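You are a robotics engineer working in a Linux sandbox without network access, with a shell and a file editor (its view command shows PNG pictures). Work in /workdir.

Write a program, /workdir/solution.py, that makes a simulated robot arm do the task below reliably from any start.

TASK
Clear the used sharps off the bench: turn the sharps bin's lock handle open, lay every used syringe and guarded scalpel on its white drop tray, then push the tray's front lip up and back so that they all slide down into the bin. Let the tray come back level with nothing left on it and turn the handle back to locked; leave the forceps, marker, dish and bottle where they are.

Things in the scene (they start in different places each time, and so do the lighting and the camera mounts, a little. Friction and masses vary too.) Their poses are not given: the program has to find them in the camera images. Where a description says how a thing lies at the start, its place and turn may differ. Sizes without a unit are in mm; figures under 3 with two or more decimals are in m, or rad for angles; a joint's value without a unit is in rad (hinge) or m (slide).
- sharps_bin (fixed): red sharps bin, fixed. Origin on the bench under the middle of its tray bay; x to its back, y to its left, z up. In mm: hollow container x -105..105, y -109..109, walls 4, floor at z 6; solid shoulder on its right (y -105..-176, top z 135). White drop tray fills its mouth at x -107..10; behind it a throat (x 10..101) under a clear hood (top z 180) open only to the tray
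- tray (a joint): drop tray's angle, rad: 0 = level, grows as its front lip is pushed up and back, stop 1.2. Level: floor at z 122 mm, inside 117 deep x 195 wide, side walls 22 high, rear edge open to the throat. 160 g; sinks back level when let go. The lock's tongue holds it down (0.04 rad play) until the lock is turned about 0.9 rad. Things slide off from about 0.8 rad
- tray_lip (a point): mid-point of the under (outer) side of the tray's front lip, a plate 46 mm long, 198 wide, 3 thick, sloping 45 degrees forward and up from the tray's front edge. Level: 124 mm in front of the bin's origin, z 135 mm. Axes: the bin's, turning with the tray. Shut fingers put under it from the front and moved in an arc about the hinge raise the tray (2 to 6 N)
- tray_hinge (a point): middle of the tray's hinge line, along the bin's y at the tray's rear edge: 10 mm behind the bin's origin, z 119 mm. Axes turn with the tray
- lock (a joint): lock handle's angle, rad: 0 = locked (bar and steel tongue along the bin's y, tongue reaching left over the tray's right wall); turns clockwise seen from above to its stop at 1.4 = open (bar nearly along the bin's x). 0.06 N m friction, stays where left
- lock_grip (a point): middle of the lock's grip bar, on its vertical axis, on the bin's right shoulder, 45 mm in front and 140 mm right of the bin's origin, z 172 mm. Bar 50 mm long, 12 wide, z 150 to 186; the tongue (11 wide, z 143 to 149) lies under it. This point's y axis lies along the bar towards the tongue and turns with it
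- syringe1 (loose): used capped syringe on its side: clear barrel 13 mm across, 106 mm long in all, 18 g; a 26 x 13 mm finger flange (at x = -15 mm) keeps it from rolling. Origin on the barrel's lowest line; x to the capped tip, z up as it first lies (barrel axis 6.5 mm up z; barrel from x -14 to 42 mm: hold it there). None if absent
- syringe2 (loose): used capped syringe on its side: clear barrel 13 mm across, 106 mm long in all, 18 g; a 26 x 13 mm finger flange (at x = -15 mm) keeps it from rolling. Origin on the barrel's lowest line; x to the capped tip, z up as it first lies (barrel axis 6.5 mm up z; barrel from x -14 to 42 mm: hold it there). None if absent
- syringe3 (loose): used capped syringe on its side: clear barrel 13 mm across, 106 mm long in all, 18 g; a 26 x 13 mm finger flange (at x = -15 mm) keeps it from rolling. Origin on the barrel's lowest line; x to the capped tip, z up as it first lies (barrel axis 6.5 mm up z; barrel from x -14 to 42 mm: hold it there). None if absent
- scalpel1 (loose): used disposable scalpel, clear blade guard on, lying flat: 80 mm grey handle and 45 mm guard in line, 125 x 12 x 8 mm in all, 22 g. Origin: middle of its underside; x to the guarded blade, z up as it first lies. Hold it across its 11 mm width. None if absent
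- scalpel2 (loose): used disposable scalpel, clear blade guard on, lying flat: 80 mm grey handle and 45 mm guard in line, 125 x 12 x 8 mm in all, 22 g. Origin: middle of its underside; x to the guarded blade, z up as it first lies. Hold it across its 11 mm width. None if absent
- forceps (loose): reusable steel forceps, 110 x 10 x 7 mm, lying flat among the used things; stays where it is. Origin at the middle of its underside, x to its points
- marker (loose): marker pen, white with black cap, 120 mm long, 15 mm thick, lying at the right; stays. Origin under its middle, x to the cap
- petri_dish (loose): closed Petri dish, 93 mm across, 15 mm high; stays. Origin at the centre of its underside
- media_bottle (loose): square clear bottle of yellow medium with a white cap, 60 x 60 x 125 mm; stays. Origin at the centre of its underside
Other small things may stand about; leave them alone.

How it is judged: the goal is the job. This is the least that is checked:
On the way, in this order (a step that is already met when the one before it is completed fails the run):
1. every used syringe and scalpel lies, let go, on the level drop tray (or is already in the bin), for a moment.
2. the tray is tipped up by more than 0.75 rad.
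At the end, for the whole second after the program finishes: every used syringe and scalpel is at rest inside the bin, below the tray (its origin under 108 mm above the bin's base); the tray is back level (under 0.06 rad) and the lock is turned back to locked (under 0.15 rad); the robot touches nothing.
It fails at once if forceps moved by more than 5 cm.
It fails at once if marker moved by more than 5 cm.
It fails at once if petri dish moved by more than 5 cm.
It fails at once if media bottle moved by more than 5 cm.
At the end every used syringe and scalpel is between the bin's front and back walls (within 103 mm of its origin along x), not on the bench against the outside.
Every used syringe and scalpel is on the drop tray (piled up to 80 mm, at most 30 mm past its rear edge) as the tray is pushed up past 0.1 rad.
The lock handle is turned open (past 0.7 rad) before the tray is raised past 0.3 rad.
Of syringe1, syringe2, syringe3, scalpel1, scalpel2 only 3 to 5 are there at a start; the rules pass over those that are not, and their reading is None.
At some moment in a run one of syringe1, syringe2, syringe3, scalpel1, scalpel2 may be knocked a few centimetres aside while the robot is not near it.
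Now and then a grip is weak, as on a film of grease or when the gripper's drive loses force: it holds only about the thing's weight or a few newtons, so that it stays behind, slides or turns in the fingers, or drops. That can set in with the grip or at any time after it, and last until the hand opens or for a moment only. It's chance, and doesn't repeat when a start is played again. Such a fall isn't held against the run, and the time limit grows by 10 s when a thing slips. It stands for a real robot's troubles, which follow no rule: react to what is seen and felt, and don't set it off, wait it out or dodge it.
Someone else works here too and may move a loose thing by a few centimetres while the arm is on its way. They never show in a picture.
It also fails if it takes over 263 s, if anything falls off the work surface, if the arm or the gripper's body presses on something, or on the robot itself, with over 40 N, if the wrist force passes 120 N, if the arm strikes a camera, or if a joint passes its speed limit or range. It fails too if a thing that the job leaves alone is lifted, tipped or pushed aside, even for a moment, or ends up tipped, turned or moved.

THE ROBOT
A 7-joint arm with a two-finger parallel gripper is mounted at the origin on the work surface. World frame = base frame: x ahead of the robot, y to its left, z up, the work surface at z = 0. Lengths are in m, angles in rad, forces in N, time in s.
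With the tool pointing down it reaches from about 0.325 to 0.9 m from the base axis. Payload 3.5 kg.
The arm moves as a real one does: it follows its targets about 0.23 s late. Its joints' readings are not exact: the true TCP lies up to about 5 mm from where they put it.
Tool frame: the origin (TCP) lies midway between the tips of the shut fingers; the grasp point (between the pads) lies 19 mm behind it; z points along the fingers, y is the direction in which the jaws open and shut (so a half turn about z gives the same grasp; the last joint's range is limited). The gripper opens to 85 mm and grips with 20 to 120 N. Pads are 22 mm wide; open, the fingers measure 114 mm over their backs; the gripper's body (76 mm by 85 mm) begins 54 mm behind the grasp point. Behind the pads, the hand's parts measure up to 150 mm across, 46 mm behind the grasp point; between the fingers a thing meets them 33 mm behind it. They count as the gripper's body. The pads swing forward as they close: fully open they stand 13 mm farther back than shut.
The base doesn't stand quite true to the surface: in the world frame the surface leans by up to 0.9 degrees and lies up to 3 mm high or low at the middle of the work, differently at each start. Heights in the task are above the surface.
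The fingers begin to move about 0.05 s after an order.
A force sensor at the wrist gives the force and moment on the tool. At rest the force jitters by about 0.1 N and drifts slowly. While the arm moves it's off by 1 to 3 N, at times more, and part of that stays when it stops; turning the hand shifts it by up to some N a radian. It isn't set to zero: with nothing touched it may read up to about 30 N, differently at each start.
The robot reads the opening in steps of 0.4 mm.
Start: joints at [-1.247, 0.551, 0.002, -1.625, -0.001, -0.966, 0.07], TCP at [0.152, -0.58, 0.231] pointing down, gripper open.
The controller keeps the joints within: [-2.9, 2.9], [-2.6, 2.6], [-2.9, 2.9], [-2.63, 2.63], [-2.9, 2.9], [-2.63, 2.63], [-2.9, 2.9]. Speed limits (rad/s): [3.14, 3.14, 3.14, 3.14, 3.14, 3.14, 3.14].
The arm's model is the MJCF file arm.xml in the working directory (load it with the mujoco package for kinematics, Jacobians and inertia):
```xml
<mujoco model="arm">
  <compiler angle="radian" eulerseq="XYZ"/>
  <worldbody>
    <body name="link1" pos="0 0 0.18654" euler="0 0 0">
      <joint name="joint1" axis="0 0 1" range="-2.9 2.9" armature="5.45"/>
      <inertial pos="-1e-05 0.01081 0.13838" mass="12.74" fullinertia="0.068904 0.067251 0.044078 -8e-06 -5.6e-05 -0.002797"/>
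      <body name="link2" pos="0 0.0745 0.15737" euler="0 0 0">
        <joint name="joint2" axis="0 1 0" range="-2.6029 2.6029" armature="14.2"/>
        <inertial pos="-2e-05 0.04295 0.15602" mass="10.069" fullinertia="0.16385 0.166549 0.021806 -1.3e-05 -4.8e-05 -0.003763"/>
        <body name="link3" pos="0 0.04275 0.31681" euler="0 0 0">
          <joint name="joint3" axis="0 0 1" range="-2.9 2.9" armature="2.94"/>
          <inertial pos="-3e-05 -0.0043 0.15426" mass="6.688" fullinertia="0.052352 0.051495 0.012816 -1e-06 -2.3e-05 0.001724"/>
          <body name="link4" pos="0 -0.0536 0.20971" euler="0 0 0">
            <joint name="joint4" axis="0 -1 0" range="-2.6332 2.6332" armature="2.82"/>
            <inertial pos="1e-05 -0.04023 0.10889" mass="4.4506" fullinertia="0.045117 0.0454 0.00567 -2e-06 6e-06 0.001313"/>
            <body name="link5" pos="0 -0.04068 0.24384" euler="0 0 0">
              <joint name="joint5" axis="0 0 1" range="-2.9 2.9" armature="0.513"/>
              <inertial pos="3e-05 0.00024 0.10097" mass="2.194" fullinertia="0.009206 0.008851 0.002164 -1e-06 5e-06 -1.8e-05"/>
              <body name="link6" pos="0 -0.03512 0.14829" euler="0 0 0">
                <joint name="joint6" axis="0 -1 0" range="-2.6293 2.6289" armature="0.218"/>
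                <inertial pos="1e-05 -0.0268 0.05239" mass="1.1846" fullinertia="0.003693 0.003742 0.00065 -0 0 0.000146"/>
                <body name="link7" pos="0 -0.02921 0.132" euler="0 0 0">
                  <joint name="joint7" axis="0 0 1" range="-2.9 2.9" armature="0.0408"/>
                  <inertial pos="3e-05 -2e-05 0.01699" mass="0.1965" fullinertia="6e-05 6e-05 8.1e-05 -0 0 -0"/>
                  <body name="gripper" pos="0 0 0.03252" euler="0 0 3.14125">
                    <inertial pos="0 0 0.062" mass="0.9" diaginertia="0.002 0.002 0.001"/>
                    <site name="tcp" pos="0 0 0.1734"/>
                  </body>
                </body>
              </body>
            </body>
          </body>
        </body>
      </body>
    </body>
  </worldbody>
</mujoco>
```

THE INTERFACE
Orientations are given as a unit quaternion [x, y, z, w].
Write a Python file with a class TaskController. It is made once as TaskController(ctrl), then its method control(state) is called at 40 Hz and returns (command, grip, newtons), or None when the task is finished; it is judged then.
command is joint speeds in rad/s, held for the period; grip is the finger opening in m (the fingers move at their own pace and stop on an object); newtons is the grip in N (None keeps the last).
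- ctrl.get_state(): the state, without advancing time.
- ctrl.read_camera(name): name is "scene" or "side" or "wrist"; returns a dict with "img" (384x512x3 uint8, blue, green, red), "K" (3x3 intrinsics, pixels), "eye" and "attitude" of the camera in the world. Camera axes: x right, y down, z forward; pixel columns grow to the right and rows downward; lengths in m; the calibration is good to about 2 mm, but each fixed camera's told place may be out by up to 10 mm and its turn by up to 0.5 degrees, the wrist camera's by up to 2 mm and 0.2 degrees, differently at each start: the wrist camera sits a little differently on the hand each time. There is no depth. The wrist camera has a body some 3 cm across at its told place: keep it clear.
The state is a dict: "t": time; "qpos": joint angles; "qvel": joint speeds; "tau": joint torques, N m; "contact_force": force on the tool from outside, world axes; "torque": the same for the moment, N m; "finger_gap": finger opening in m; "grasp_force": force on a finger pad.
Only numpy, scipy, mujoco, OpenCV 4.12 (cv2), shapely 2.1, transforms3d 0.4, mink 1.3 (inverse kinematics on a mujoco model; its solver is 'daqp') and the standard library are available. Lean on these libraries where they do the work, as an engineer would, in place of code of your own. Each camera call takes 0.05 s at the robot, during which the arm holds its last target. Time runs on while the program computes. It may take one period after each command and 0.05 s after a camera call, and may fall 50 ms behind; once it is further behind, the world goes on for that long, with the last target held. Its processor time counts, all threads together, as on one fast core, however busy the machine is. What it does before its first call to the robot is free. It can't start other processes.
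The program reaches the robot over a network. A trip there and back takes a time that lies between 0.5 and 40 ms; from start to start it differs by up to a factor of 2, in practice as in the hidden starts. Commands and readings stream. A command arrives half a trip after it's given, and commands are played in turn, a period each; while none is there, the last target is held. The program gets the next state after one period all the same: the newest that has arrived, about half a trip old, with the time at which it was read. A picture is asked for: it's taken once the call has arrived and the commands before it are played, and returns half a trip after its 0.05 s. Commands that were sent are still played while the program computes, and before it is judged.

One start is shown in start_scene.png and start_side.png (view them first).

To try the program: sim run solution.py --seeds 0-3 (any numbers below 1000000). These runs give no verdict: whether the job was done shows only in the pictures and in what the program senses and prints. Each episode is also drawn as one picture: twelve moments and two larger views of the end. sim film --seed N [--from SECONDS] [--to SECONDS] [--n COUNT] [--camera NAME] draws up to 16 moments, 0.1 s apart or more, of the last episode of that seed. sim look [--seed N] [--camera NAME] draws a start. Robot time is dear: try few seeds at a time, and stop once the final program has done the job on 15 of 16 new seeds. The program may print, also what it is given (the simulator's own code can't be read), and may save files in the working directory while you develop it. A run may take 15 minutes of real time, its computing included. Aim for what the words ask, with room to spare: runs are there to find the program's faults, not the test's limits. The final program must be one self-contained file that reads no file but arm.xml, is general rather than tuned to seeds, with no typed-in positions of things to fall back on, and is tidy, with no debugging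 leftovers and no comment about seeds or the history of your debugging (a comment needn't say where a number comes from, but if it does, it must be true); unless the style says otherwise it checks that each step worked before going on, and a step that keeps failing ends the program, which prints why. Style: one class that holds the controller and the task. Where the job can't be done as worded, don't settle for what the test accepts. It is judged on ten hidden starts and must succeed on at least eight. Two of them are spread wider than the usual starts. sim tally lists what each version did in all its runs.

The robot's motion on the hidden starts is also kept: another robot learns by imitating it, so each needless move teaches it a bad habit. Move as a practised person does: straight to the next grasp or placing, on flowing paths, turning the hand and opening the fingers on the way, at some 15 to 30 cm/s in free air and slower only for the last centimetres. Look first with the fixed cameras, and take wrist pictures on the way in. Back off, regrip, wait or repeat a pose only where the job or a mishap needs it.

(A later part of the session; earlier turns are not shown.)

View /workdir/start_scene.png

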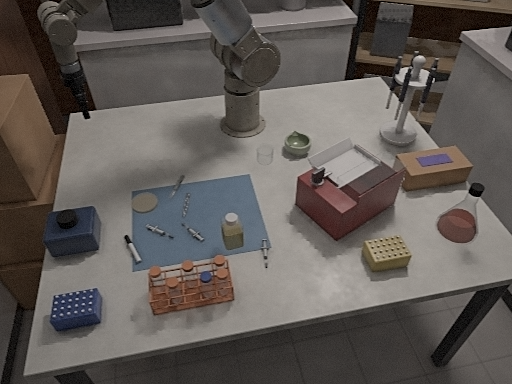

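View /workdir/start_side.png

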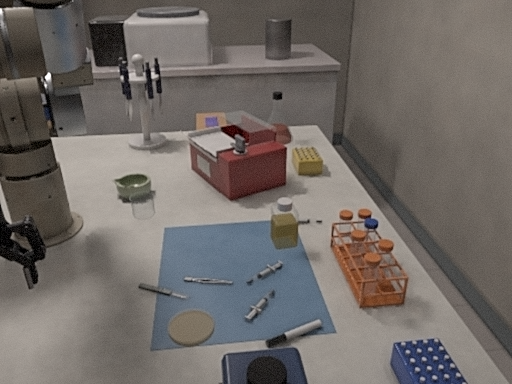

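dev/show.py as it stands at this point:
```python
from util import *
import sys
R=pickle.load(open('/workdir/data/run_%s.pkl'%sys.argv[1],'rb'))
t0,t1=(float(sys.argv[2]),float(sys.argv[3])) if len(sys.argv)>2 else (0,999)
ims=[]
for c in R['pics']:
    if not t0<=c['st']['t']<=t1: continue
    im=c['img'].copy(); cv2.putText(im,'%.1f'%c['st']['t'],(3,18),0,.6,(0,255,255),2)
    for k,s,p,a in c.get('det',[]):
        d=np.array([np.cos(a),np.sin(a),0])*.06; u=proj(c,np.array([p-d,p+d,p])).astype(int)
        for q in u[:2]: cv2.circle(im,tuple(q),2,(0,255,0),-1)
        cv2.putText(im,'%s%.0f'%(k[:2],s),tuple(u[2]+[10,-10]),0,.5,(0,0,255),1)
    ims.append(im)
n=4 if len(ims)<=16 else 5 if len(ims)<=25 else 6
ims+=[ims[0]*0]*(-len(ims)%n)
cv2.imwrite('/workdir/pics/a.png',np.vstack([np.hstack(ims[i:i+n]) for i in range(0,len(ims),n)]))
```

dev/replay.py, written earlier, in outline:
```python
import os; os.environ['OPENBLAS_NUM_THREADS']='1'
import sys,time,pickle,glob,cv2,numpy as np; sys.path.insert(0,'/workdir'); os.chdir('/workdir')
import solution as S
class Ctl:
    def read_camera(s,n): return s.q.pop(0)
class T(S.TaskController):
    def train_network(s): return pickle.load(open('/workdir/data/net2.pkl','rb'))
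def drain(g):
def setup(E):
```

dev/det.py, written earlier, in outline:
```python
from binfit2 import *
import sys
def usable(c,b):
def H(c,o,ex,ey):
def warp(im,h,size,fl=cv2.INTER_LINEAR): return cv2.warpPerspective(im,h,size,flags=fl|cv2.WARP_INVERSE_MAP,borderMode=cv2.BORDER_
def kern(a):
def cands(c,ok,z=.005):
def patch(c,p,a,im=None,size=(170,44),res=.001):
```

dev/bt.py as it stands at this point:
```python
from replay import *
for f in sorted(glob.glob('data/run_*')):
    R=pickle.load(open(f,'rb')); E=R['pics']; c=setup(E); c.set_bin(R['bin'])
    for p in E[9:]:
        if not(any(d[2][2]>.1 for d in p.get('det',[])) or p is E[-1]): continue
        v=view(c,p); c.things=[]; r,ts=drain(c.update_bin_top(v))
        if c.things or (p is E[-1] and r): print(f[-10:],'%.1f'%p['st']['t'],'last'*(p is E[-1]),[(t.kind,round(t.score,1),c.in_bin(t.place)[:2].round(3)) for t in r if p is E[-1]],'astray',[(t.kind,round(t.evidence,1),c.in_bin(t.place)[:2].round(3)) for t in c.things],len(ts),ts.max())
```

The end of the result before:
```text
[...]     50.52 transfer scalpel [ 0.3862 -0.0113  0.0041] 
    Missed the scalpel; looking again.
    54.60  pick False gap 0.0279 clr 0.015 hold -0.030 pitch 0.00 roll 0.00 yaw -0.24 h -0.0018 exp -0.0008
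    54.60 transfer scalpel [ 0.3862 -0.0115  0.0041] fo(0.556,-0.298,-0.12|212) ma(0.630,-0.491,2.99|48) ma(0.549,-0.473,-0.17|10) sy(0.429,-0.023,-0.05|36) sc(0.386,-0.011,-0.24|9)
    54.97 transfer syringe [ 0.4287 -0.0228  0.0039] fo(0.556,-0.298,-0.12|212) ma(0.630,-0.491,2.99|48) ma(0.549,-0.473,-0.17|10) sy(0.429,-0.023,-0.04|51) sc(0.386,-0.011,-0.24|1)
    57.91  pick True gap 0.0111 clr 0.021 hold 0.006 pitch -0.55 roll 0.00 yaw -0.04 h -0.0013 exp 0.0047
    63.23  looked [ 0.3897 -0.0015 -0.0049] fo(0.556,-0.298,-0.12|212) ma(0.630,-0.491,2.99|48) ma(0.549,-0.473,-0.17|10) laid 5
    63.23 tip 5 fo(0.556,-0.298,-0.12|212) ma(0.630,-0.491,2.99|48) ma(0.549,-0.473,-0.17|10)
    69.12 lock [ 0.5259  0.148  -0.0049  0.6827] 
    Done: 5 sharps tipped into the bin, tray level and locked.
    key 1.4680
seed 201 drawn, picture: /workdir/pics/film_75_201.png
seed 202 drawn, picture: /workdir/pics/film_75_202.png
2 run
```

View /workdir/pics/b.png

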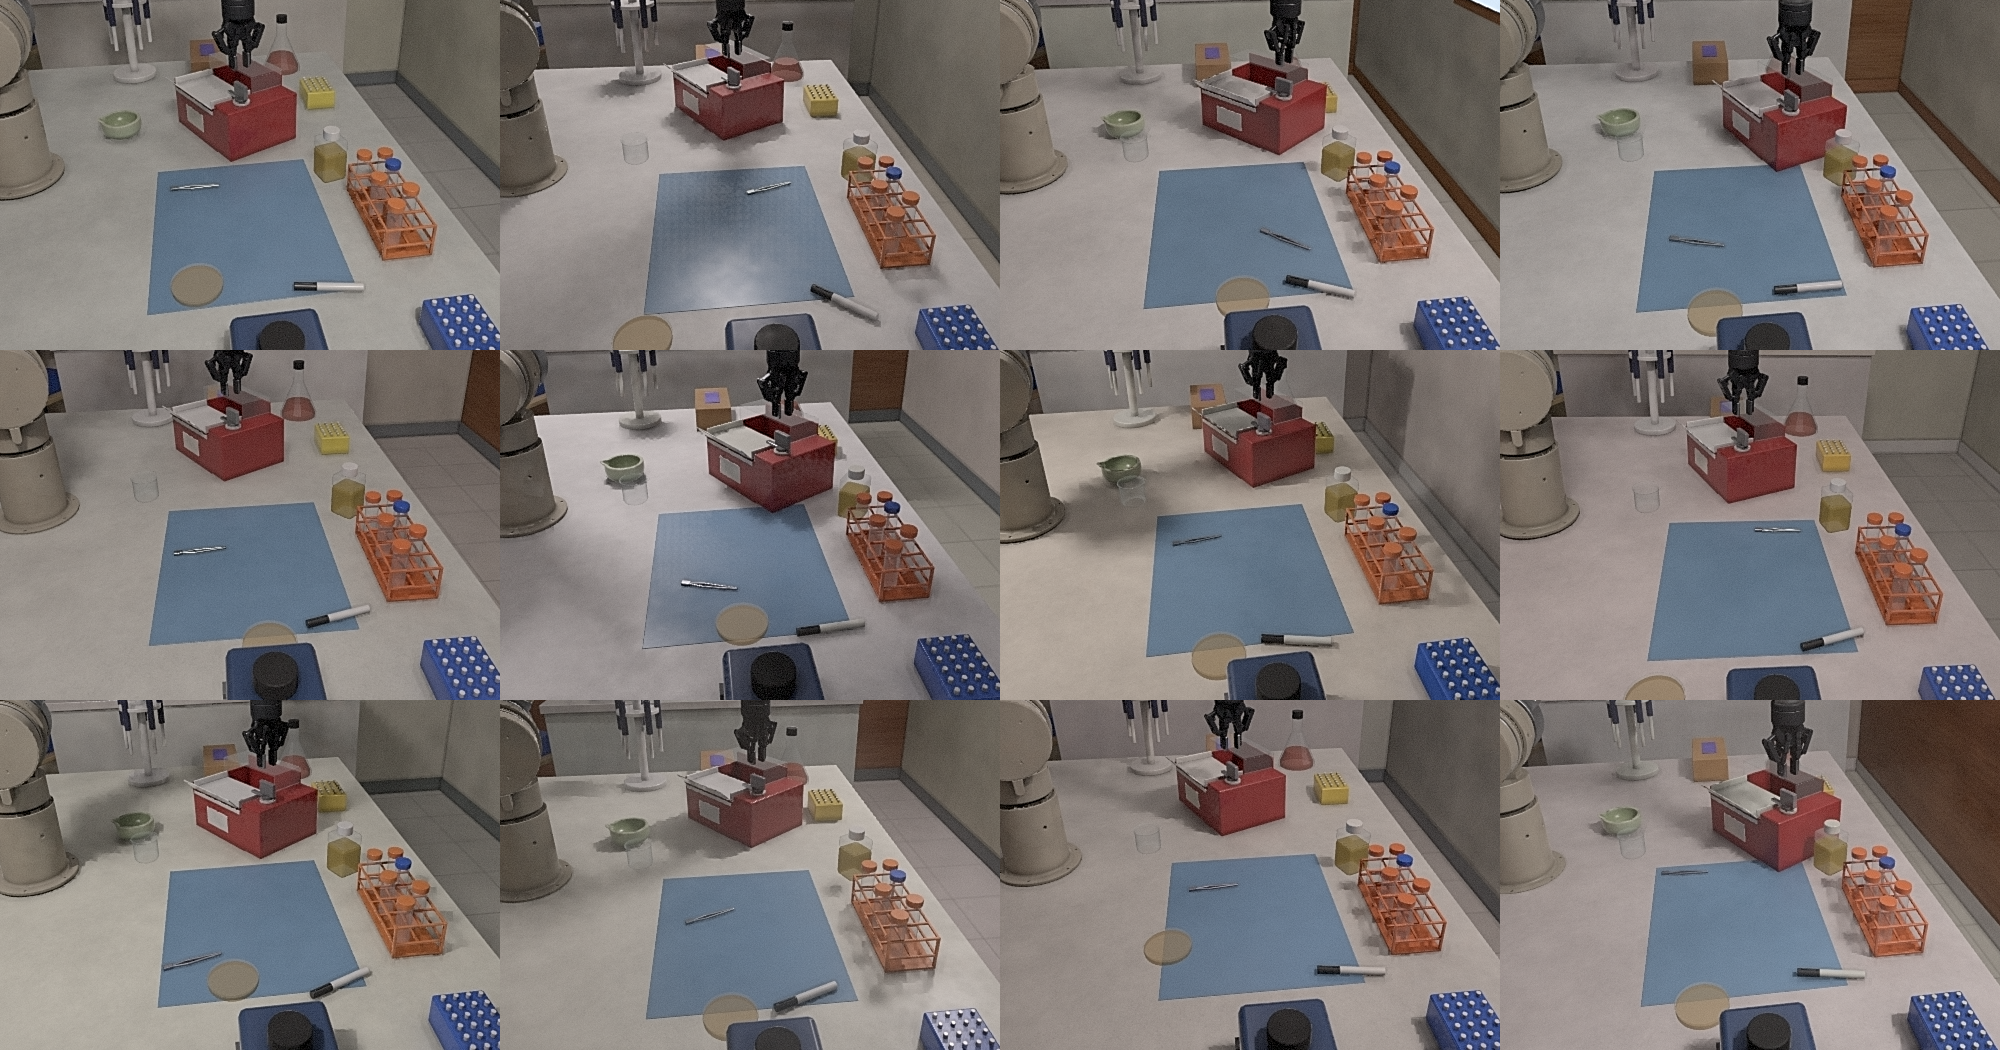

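```bash
cd /workdir/dev; python show.py 1.4967 0.5 40; cp ../pics/a.png ../pics/b.png; python show.py 1.4680 2.4 15.2; cp ../pics/a.png ../pics/c.png;  python show.py 1.4680 42 57
```

View /workdir/pics/b.png

View /workdir/pics/c.png

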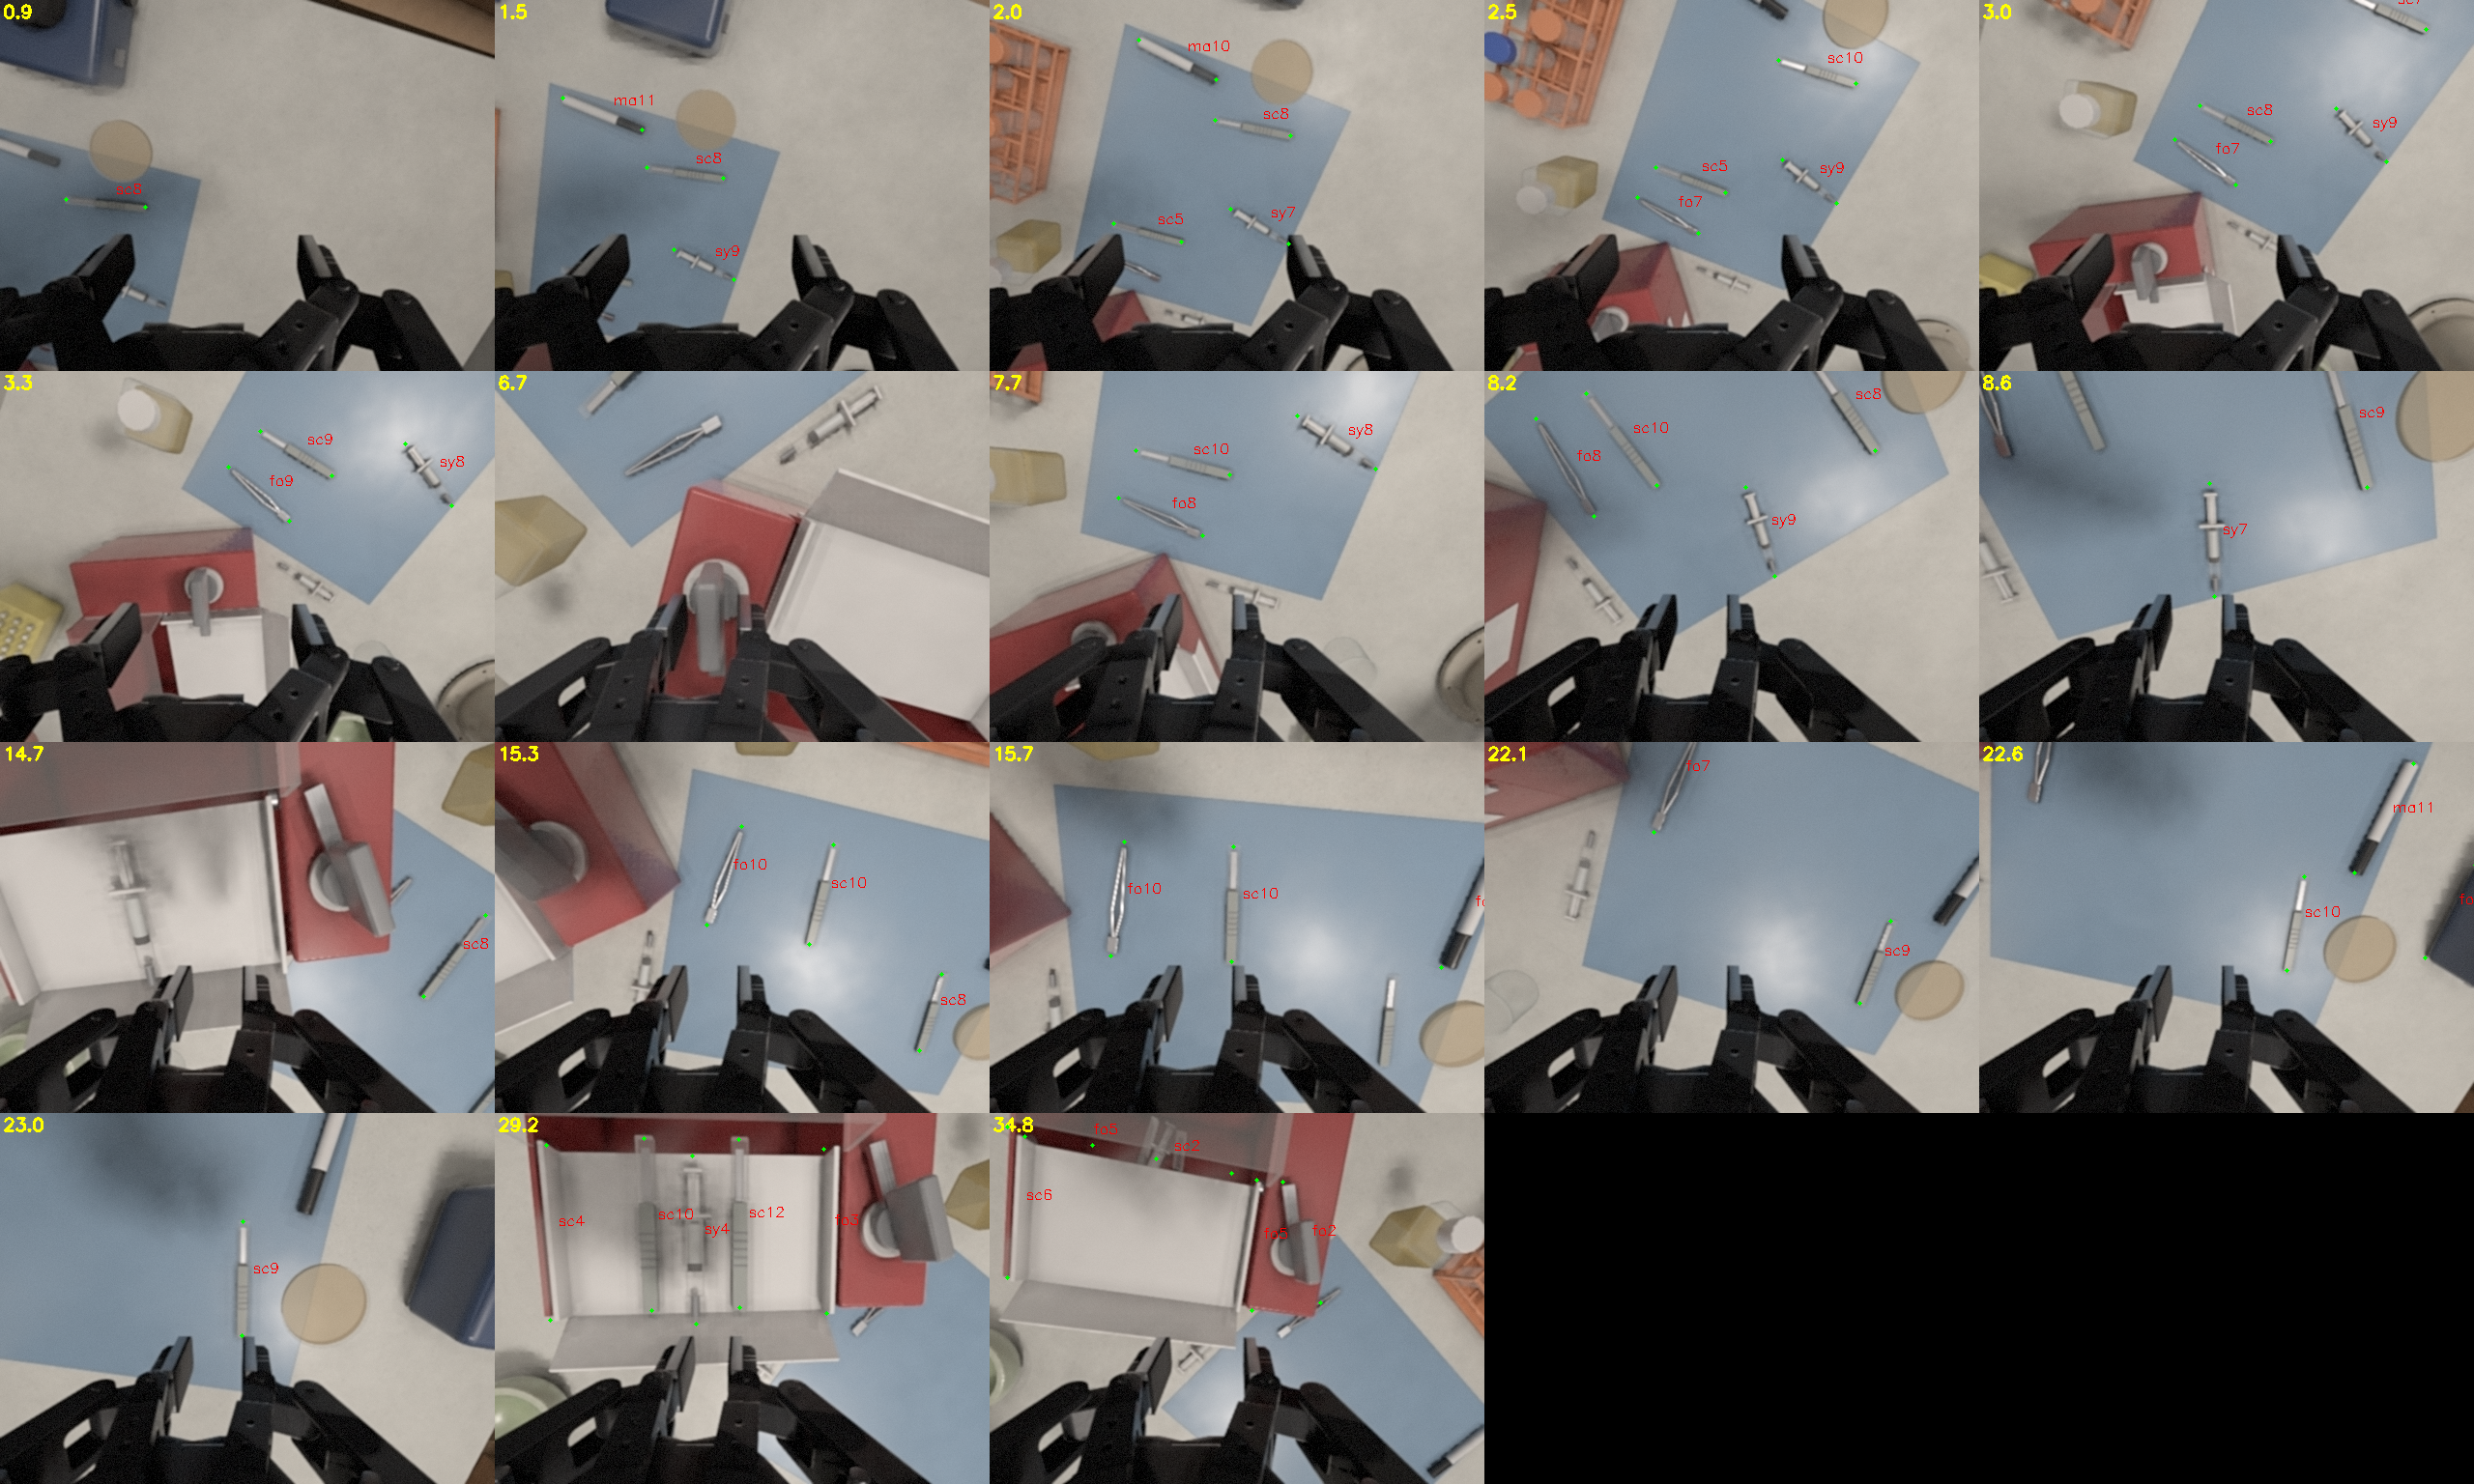

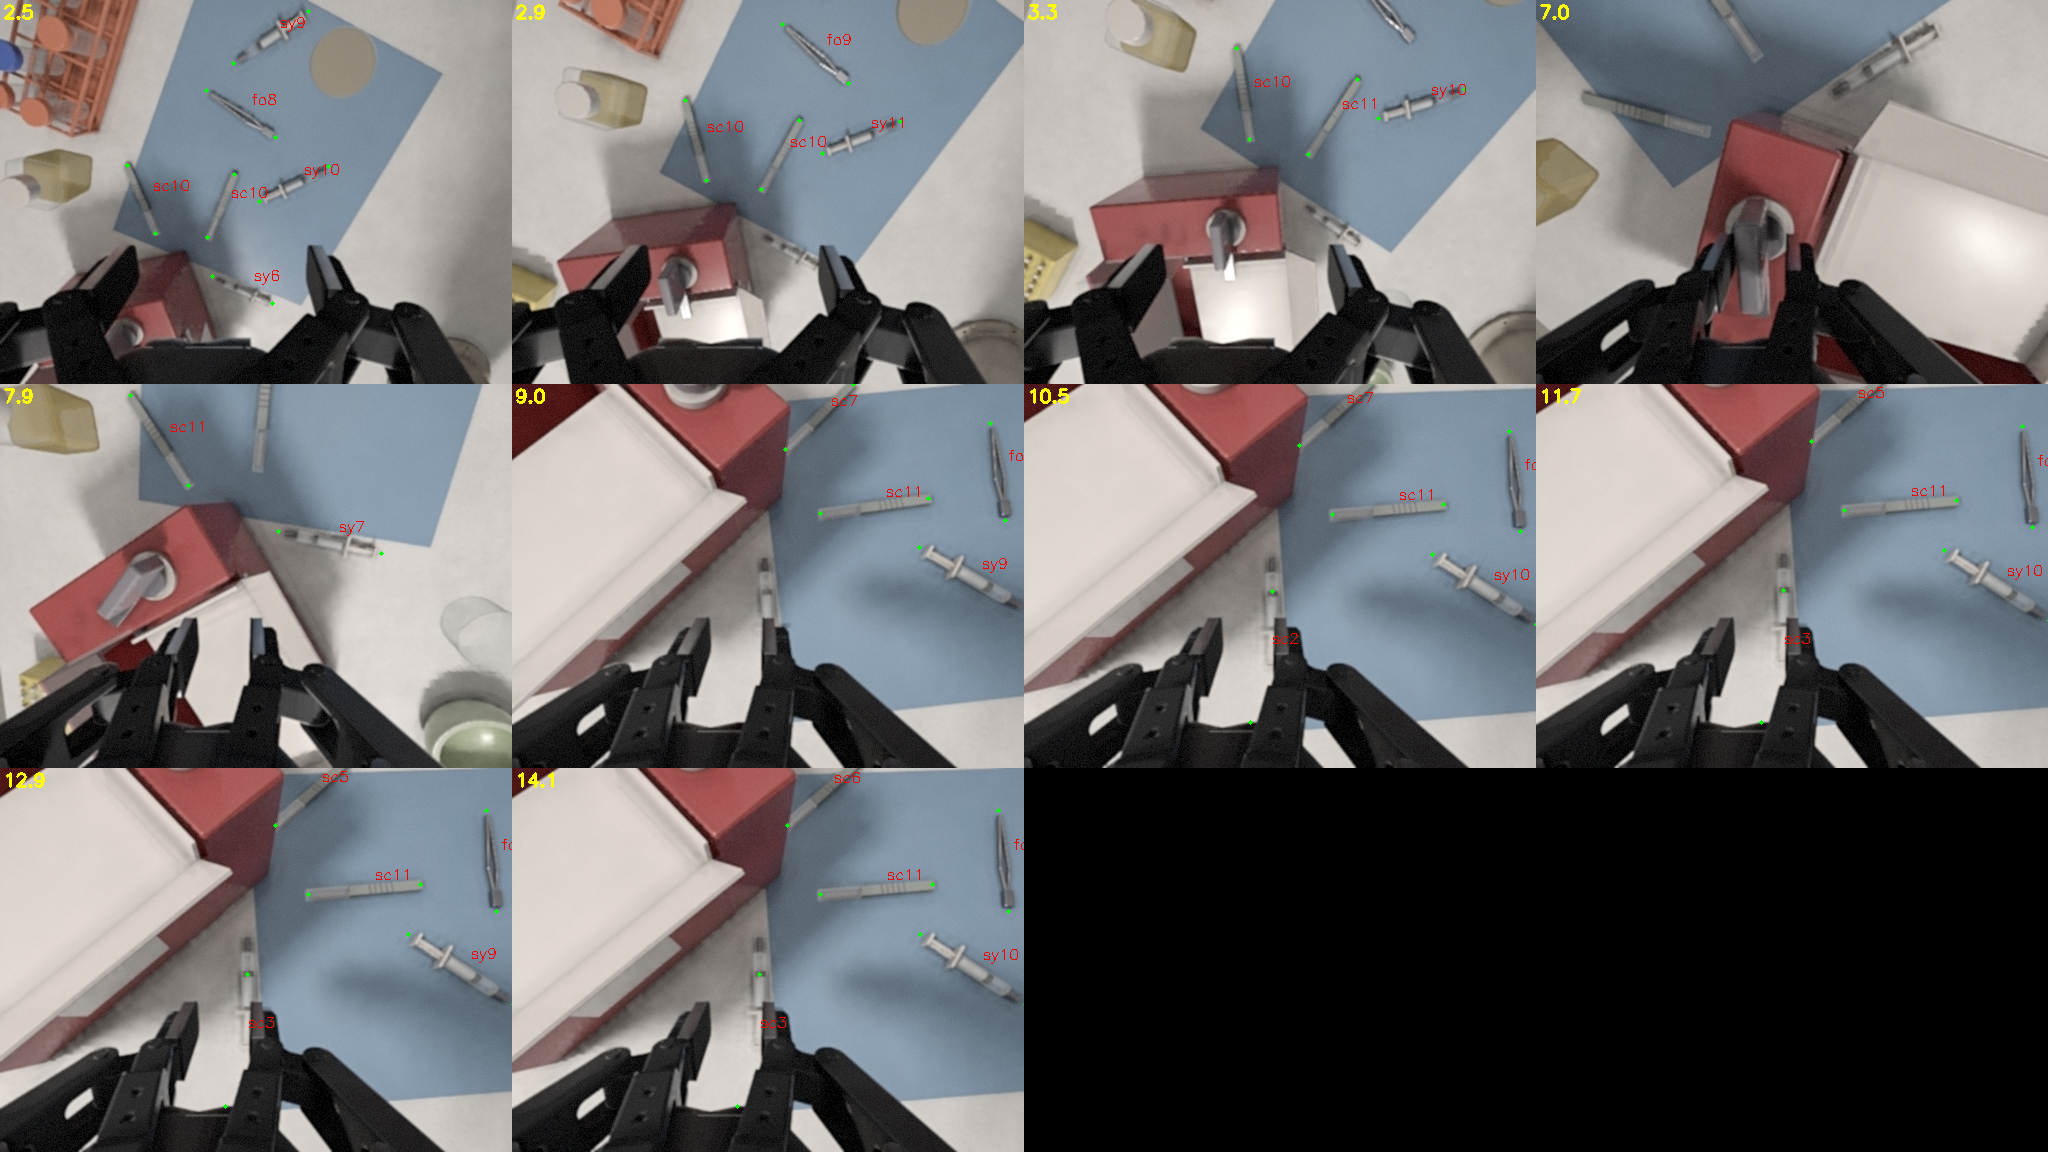

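```bash
cd /workdir/dev; cat > truth.py <<'E'
from replay import *
from types import SimpleNamespace as NS
cases=[]
for f in sorted(glob.glob('data/run_*')):
    R=pickle.load(open(f,'rb')); E=R['pics']; c=setup(E); c.set_bin(R['bin']); cl=[]
    for p in E[2:]:
        for k,s,pl,a in p.get('det',[]):
            if pl[2]>.05 or s<5 or k not in S.SHARPS or pl[0]>.74: continue
            m=[t for t in cl if np.linalg.norm((t.place-pl)[:2])<.012 and t.kind==k]
            if m: m[0].t1=p['st']['t']; m[0].n+=1; m[0].place=pl; m[0].yaw=a
            else: cl.append(NS(kind=k,place=pl,yaw=a,t0=p['st']['t'],t1=p['st']['t'],n=1))
    cl=[t for t in cl if t.n>=2]
    if '4967' in f:
        v=view(c,E[7]); ray=v.axes@np.linalg.solve(v.K,[316,219,1]); pl=v.eye+ray*(.002-v.eye[2])/ray[2]
        t=max((c.classify(v,pl,a) for a in np.arange(0,3.14,.15)),key=lambda t:t.score); print(t.kind,t.score,t.place)
        cl.append(NS(kind='syringe',place=t.place,yaw=t.yaw,t0=0,t1=29,n=9))
    for p in E[2:]:
        v=view(c,p); vis=c.visible(v,False); tt=p['st']['t']
        T=[t for t in cl if (t.t0<4 or t.t0<=tt) and tt<=t.t1 and c.share_visible(v,vis,t)>.93]
        if T: cases.append(NS(key=f[-10:-4],t=tt,view=v,bin=c.bin,T=T,all=cl))
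pickle.dump(cases,open('data/cases.pkl','wb')); print(len(cases))
E
python truth.py
cat > recall.py <<'E'
from replay import *
cases=pickle.load(open('data/cases.pkl','rb')); c=T(None); rows=[]; ims=[]; TS=[]; fp=[]
det=c.detect; got=[]
def spy(*a):
    r=yield from det(*a); got[:]=r; return r
c.detect=spy; c.update_footprints=lambda *a:0
for k in cases:
    c.set_bin(k.bin); c.things=[]; c.touches=[np.r_[.5,-.2,np.mean([t.place[2] for t in k.T])-.005]]; _,ts=drain(c.update_bench(k.view)); TS.append((len(ts),ts.max()))
    for g in got:
        if g.kind in S.SHARPS and not any(np.linalg.norm((g.place-t.place)[:2])<.03 for t in k.all): fp.append((round(float(g.score),1),k.key,round(k.t,1),g.place[:2].round(2)))
    for t in k.T:
        m=[g.score for g in got if np.linalg.norm((g.place-t.place)[:2])<.015 and g.kind==t.kind]
        d=c.classify(k.view,t.place,t.yaw); im=c.rectify(k.view,k.view.img,t.place,t.yaw,(170,70),.001)
        side=np.median(im[[12,58]].reshape(-1,3),axis=0); bare=side[0]<1.15*side[2]
        rows.append((t.kind=='syringe',bare,max(m,default=0),d.scores[S.KINDS.index(t.kind)]))
        if rows[-1][2]<4: cv2.putText(im,'%s %.1f %.0f/%.0f'%(k.key[2:],k.t,*rows[-1][2:]),(2,10),0,.35,(0,0,255)); ims.append(im)
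X=np.array(rows,float)
for a in (1,0):
  for b in (1,0):
    Y=X[(X[:,0]==a)&(X[:,1]==b)]; print(['scalpel','syringe'][a],['mat','bare'][b],len(Y),'found %.2f >4 %.2f | direct >4 %.2f median %.1f'%((Y[:,2]>0).mean(),(Y[:,2]>4).mean(),(Y[:,3]>4).mean(),np.median(Y[:,3])))
print('ticks',np.percentile(TS,[50,90,100],axis=0).ravel(),'fp',len(fp),sorted(fp,key=lambda x:-x[0])[:10])
ims=ims[:120]; ims+=[ims[0]*0]*(-len(ims)%10); cv2.imwrite('pics/a.png',np.vstack([np.hstack(ims[i:i+10]) for i in range(0,len(ims),10)]))
E
python recall.py
```

View /workdir/pics/a.png

```text
syringe 8.284684 [ 0.4361 -0.0147  0.002 ]
460
syringe bare 33 found 0.70 >4 0.67 | direct >4 0.82 median 6.4
syringe mat 421 found 0.99 >4 0.97 | direct >4 0.98 median 8.8
scalpel bare 52 found 0.96 >4 0.94 | direct >4 0.88 median 9.2
scalpel mat 372 found 0.98 >4 0.93 | direct >4 0.97 median 8.9
ticks [ 7. 17.  8. 21.  8. 24.] fp 22 [(3.4, '1.4804', 2.0, array([ 0.47, -0.11])), (3.3, '1.4829', 1.6, array([ 0.31, -0.17])), (3.1, '1.4793', 2.7, array([ 0.71, -0.08])), (2.9, '1.4642', 15.7, array([ 0.7 , -0.25])), (2.9, '1.4680', 11.7, array([ 0.39, -0.01])), (2.9, '1.4680', 12.9, array([ 0.39, -0.01])), (2.9, '1.4680', 14.1, array([ 0.39, -0.01])), (2.5, '1.4687', 30.9, array([ 0.49, -0.46])), (2.4, '1.4680', 10.5, array([ 0.39, -0.01])), (2.4, '1.4869', 0.9, array([ 0.33, -0.26]))]
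```

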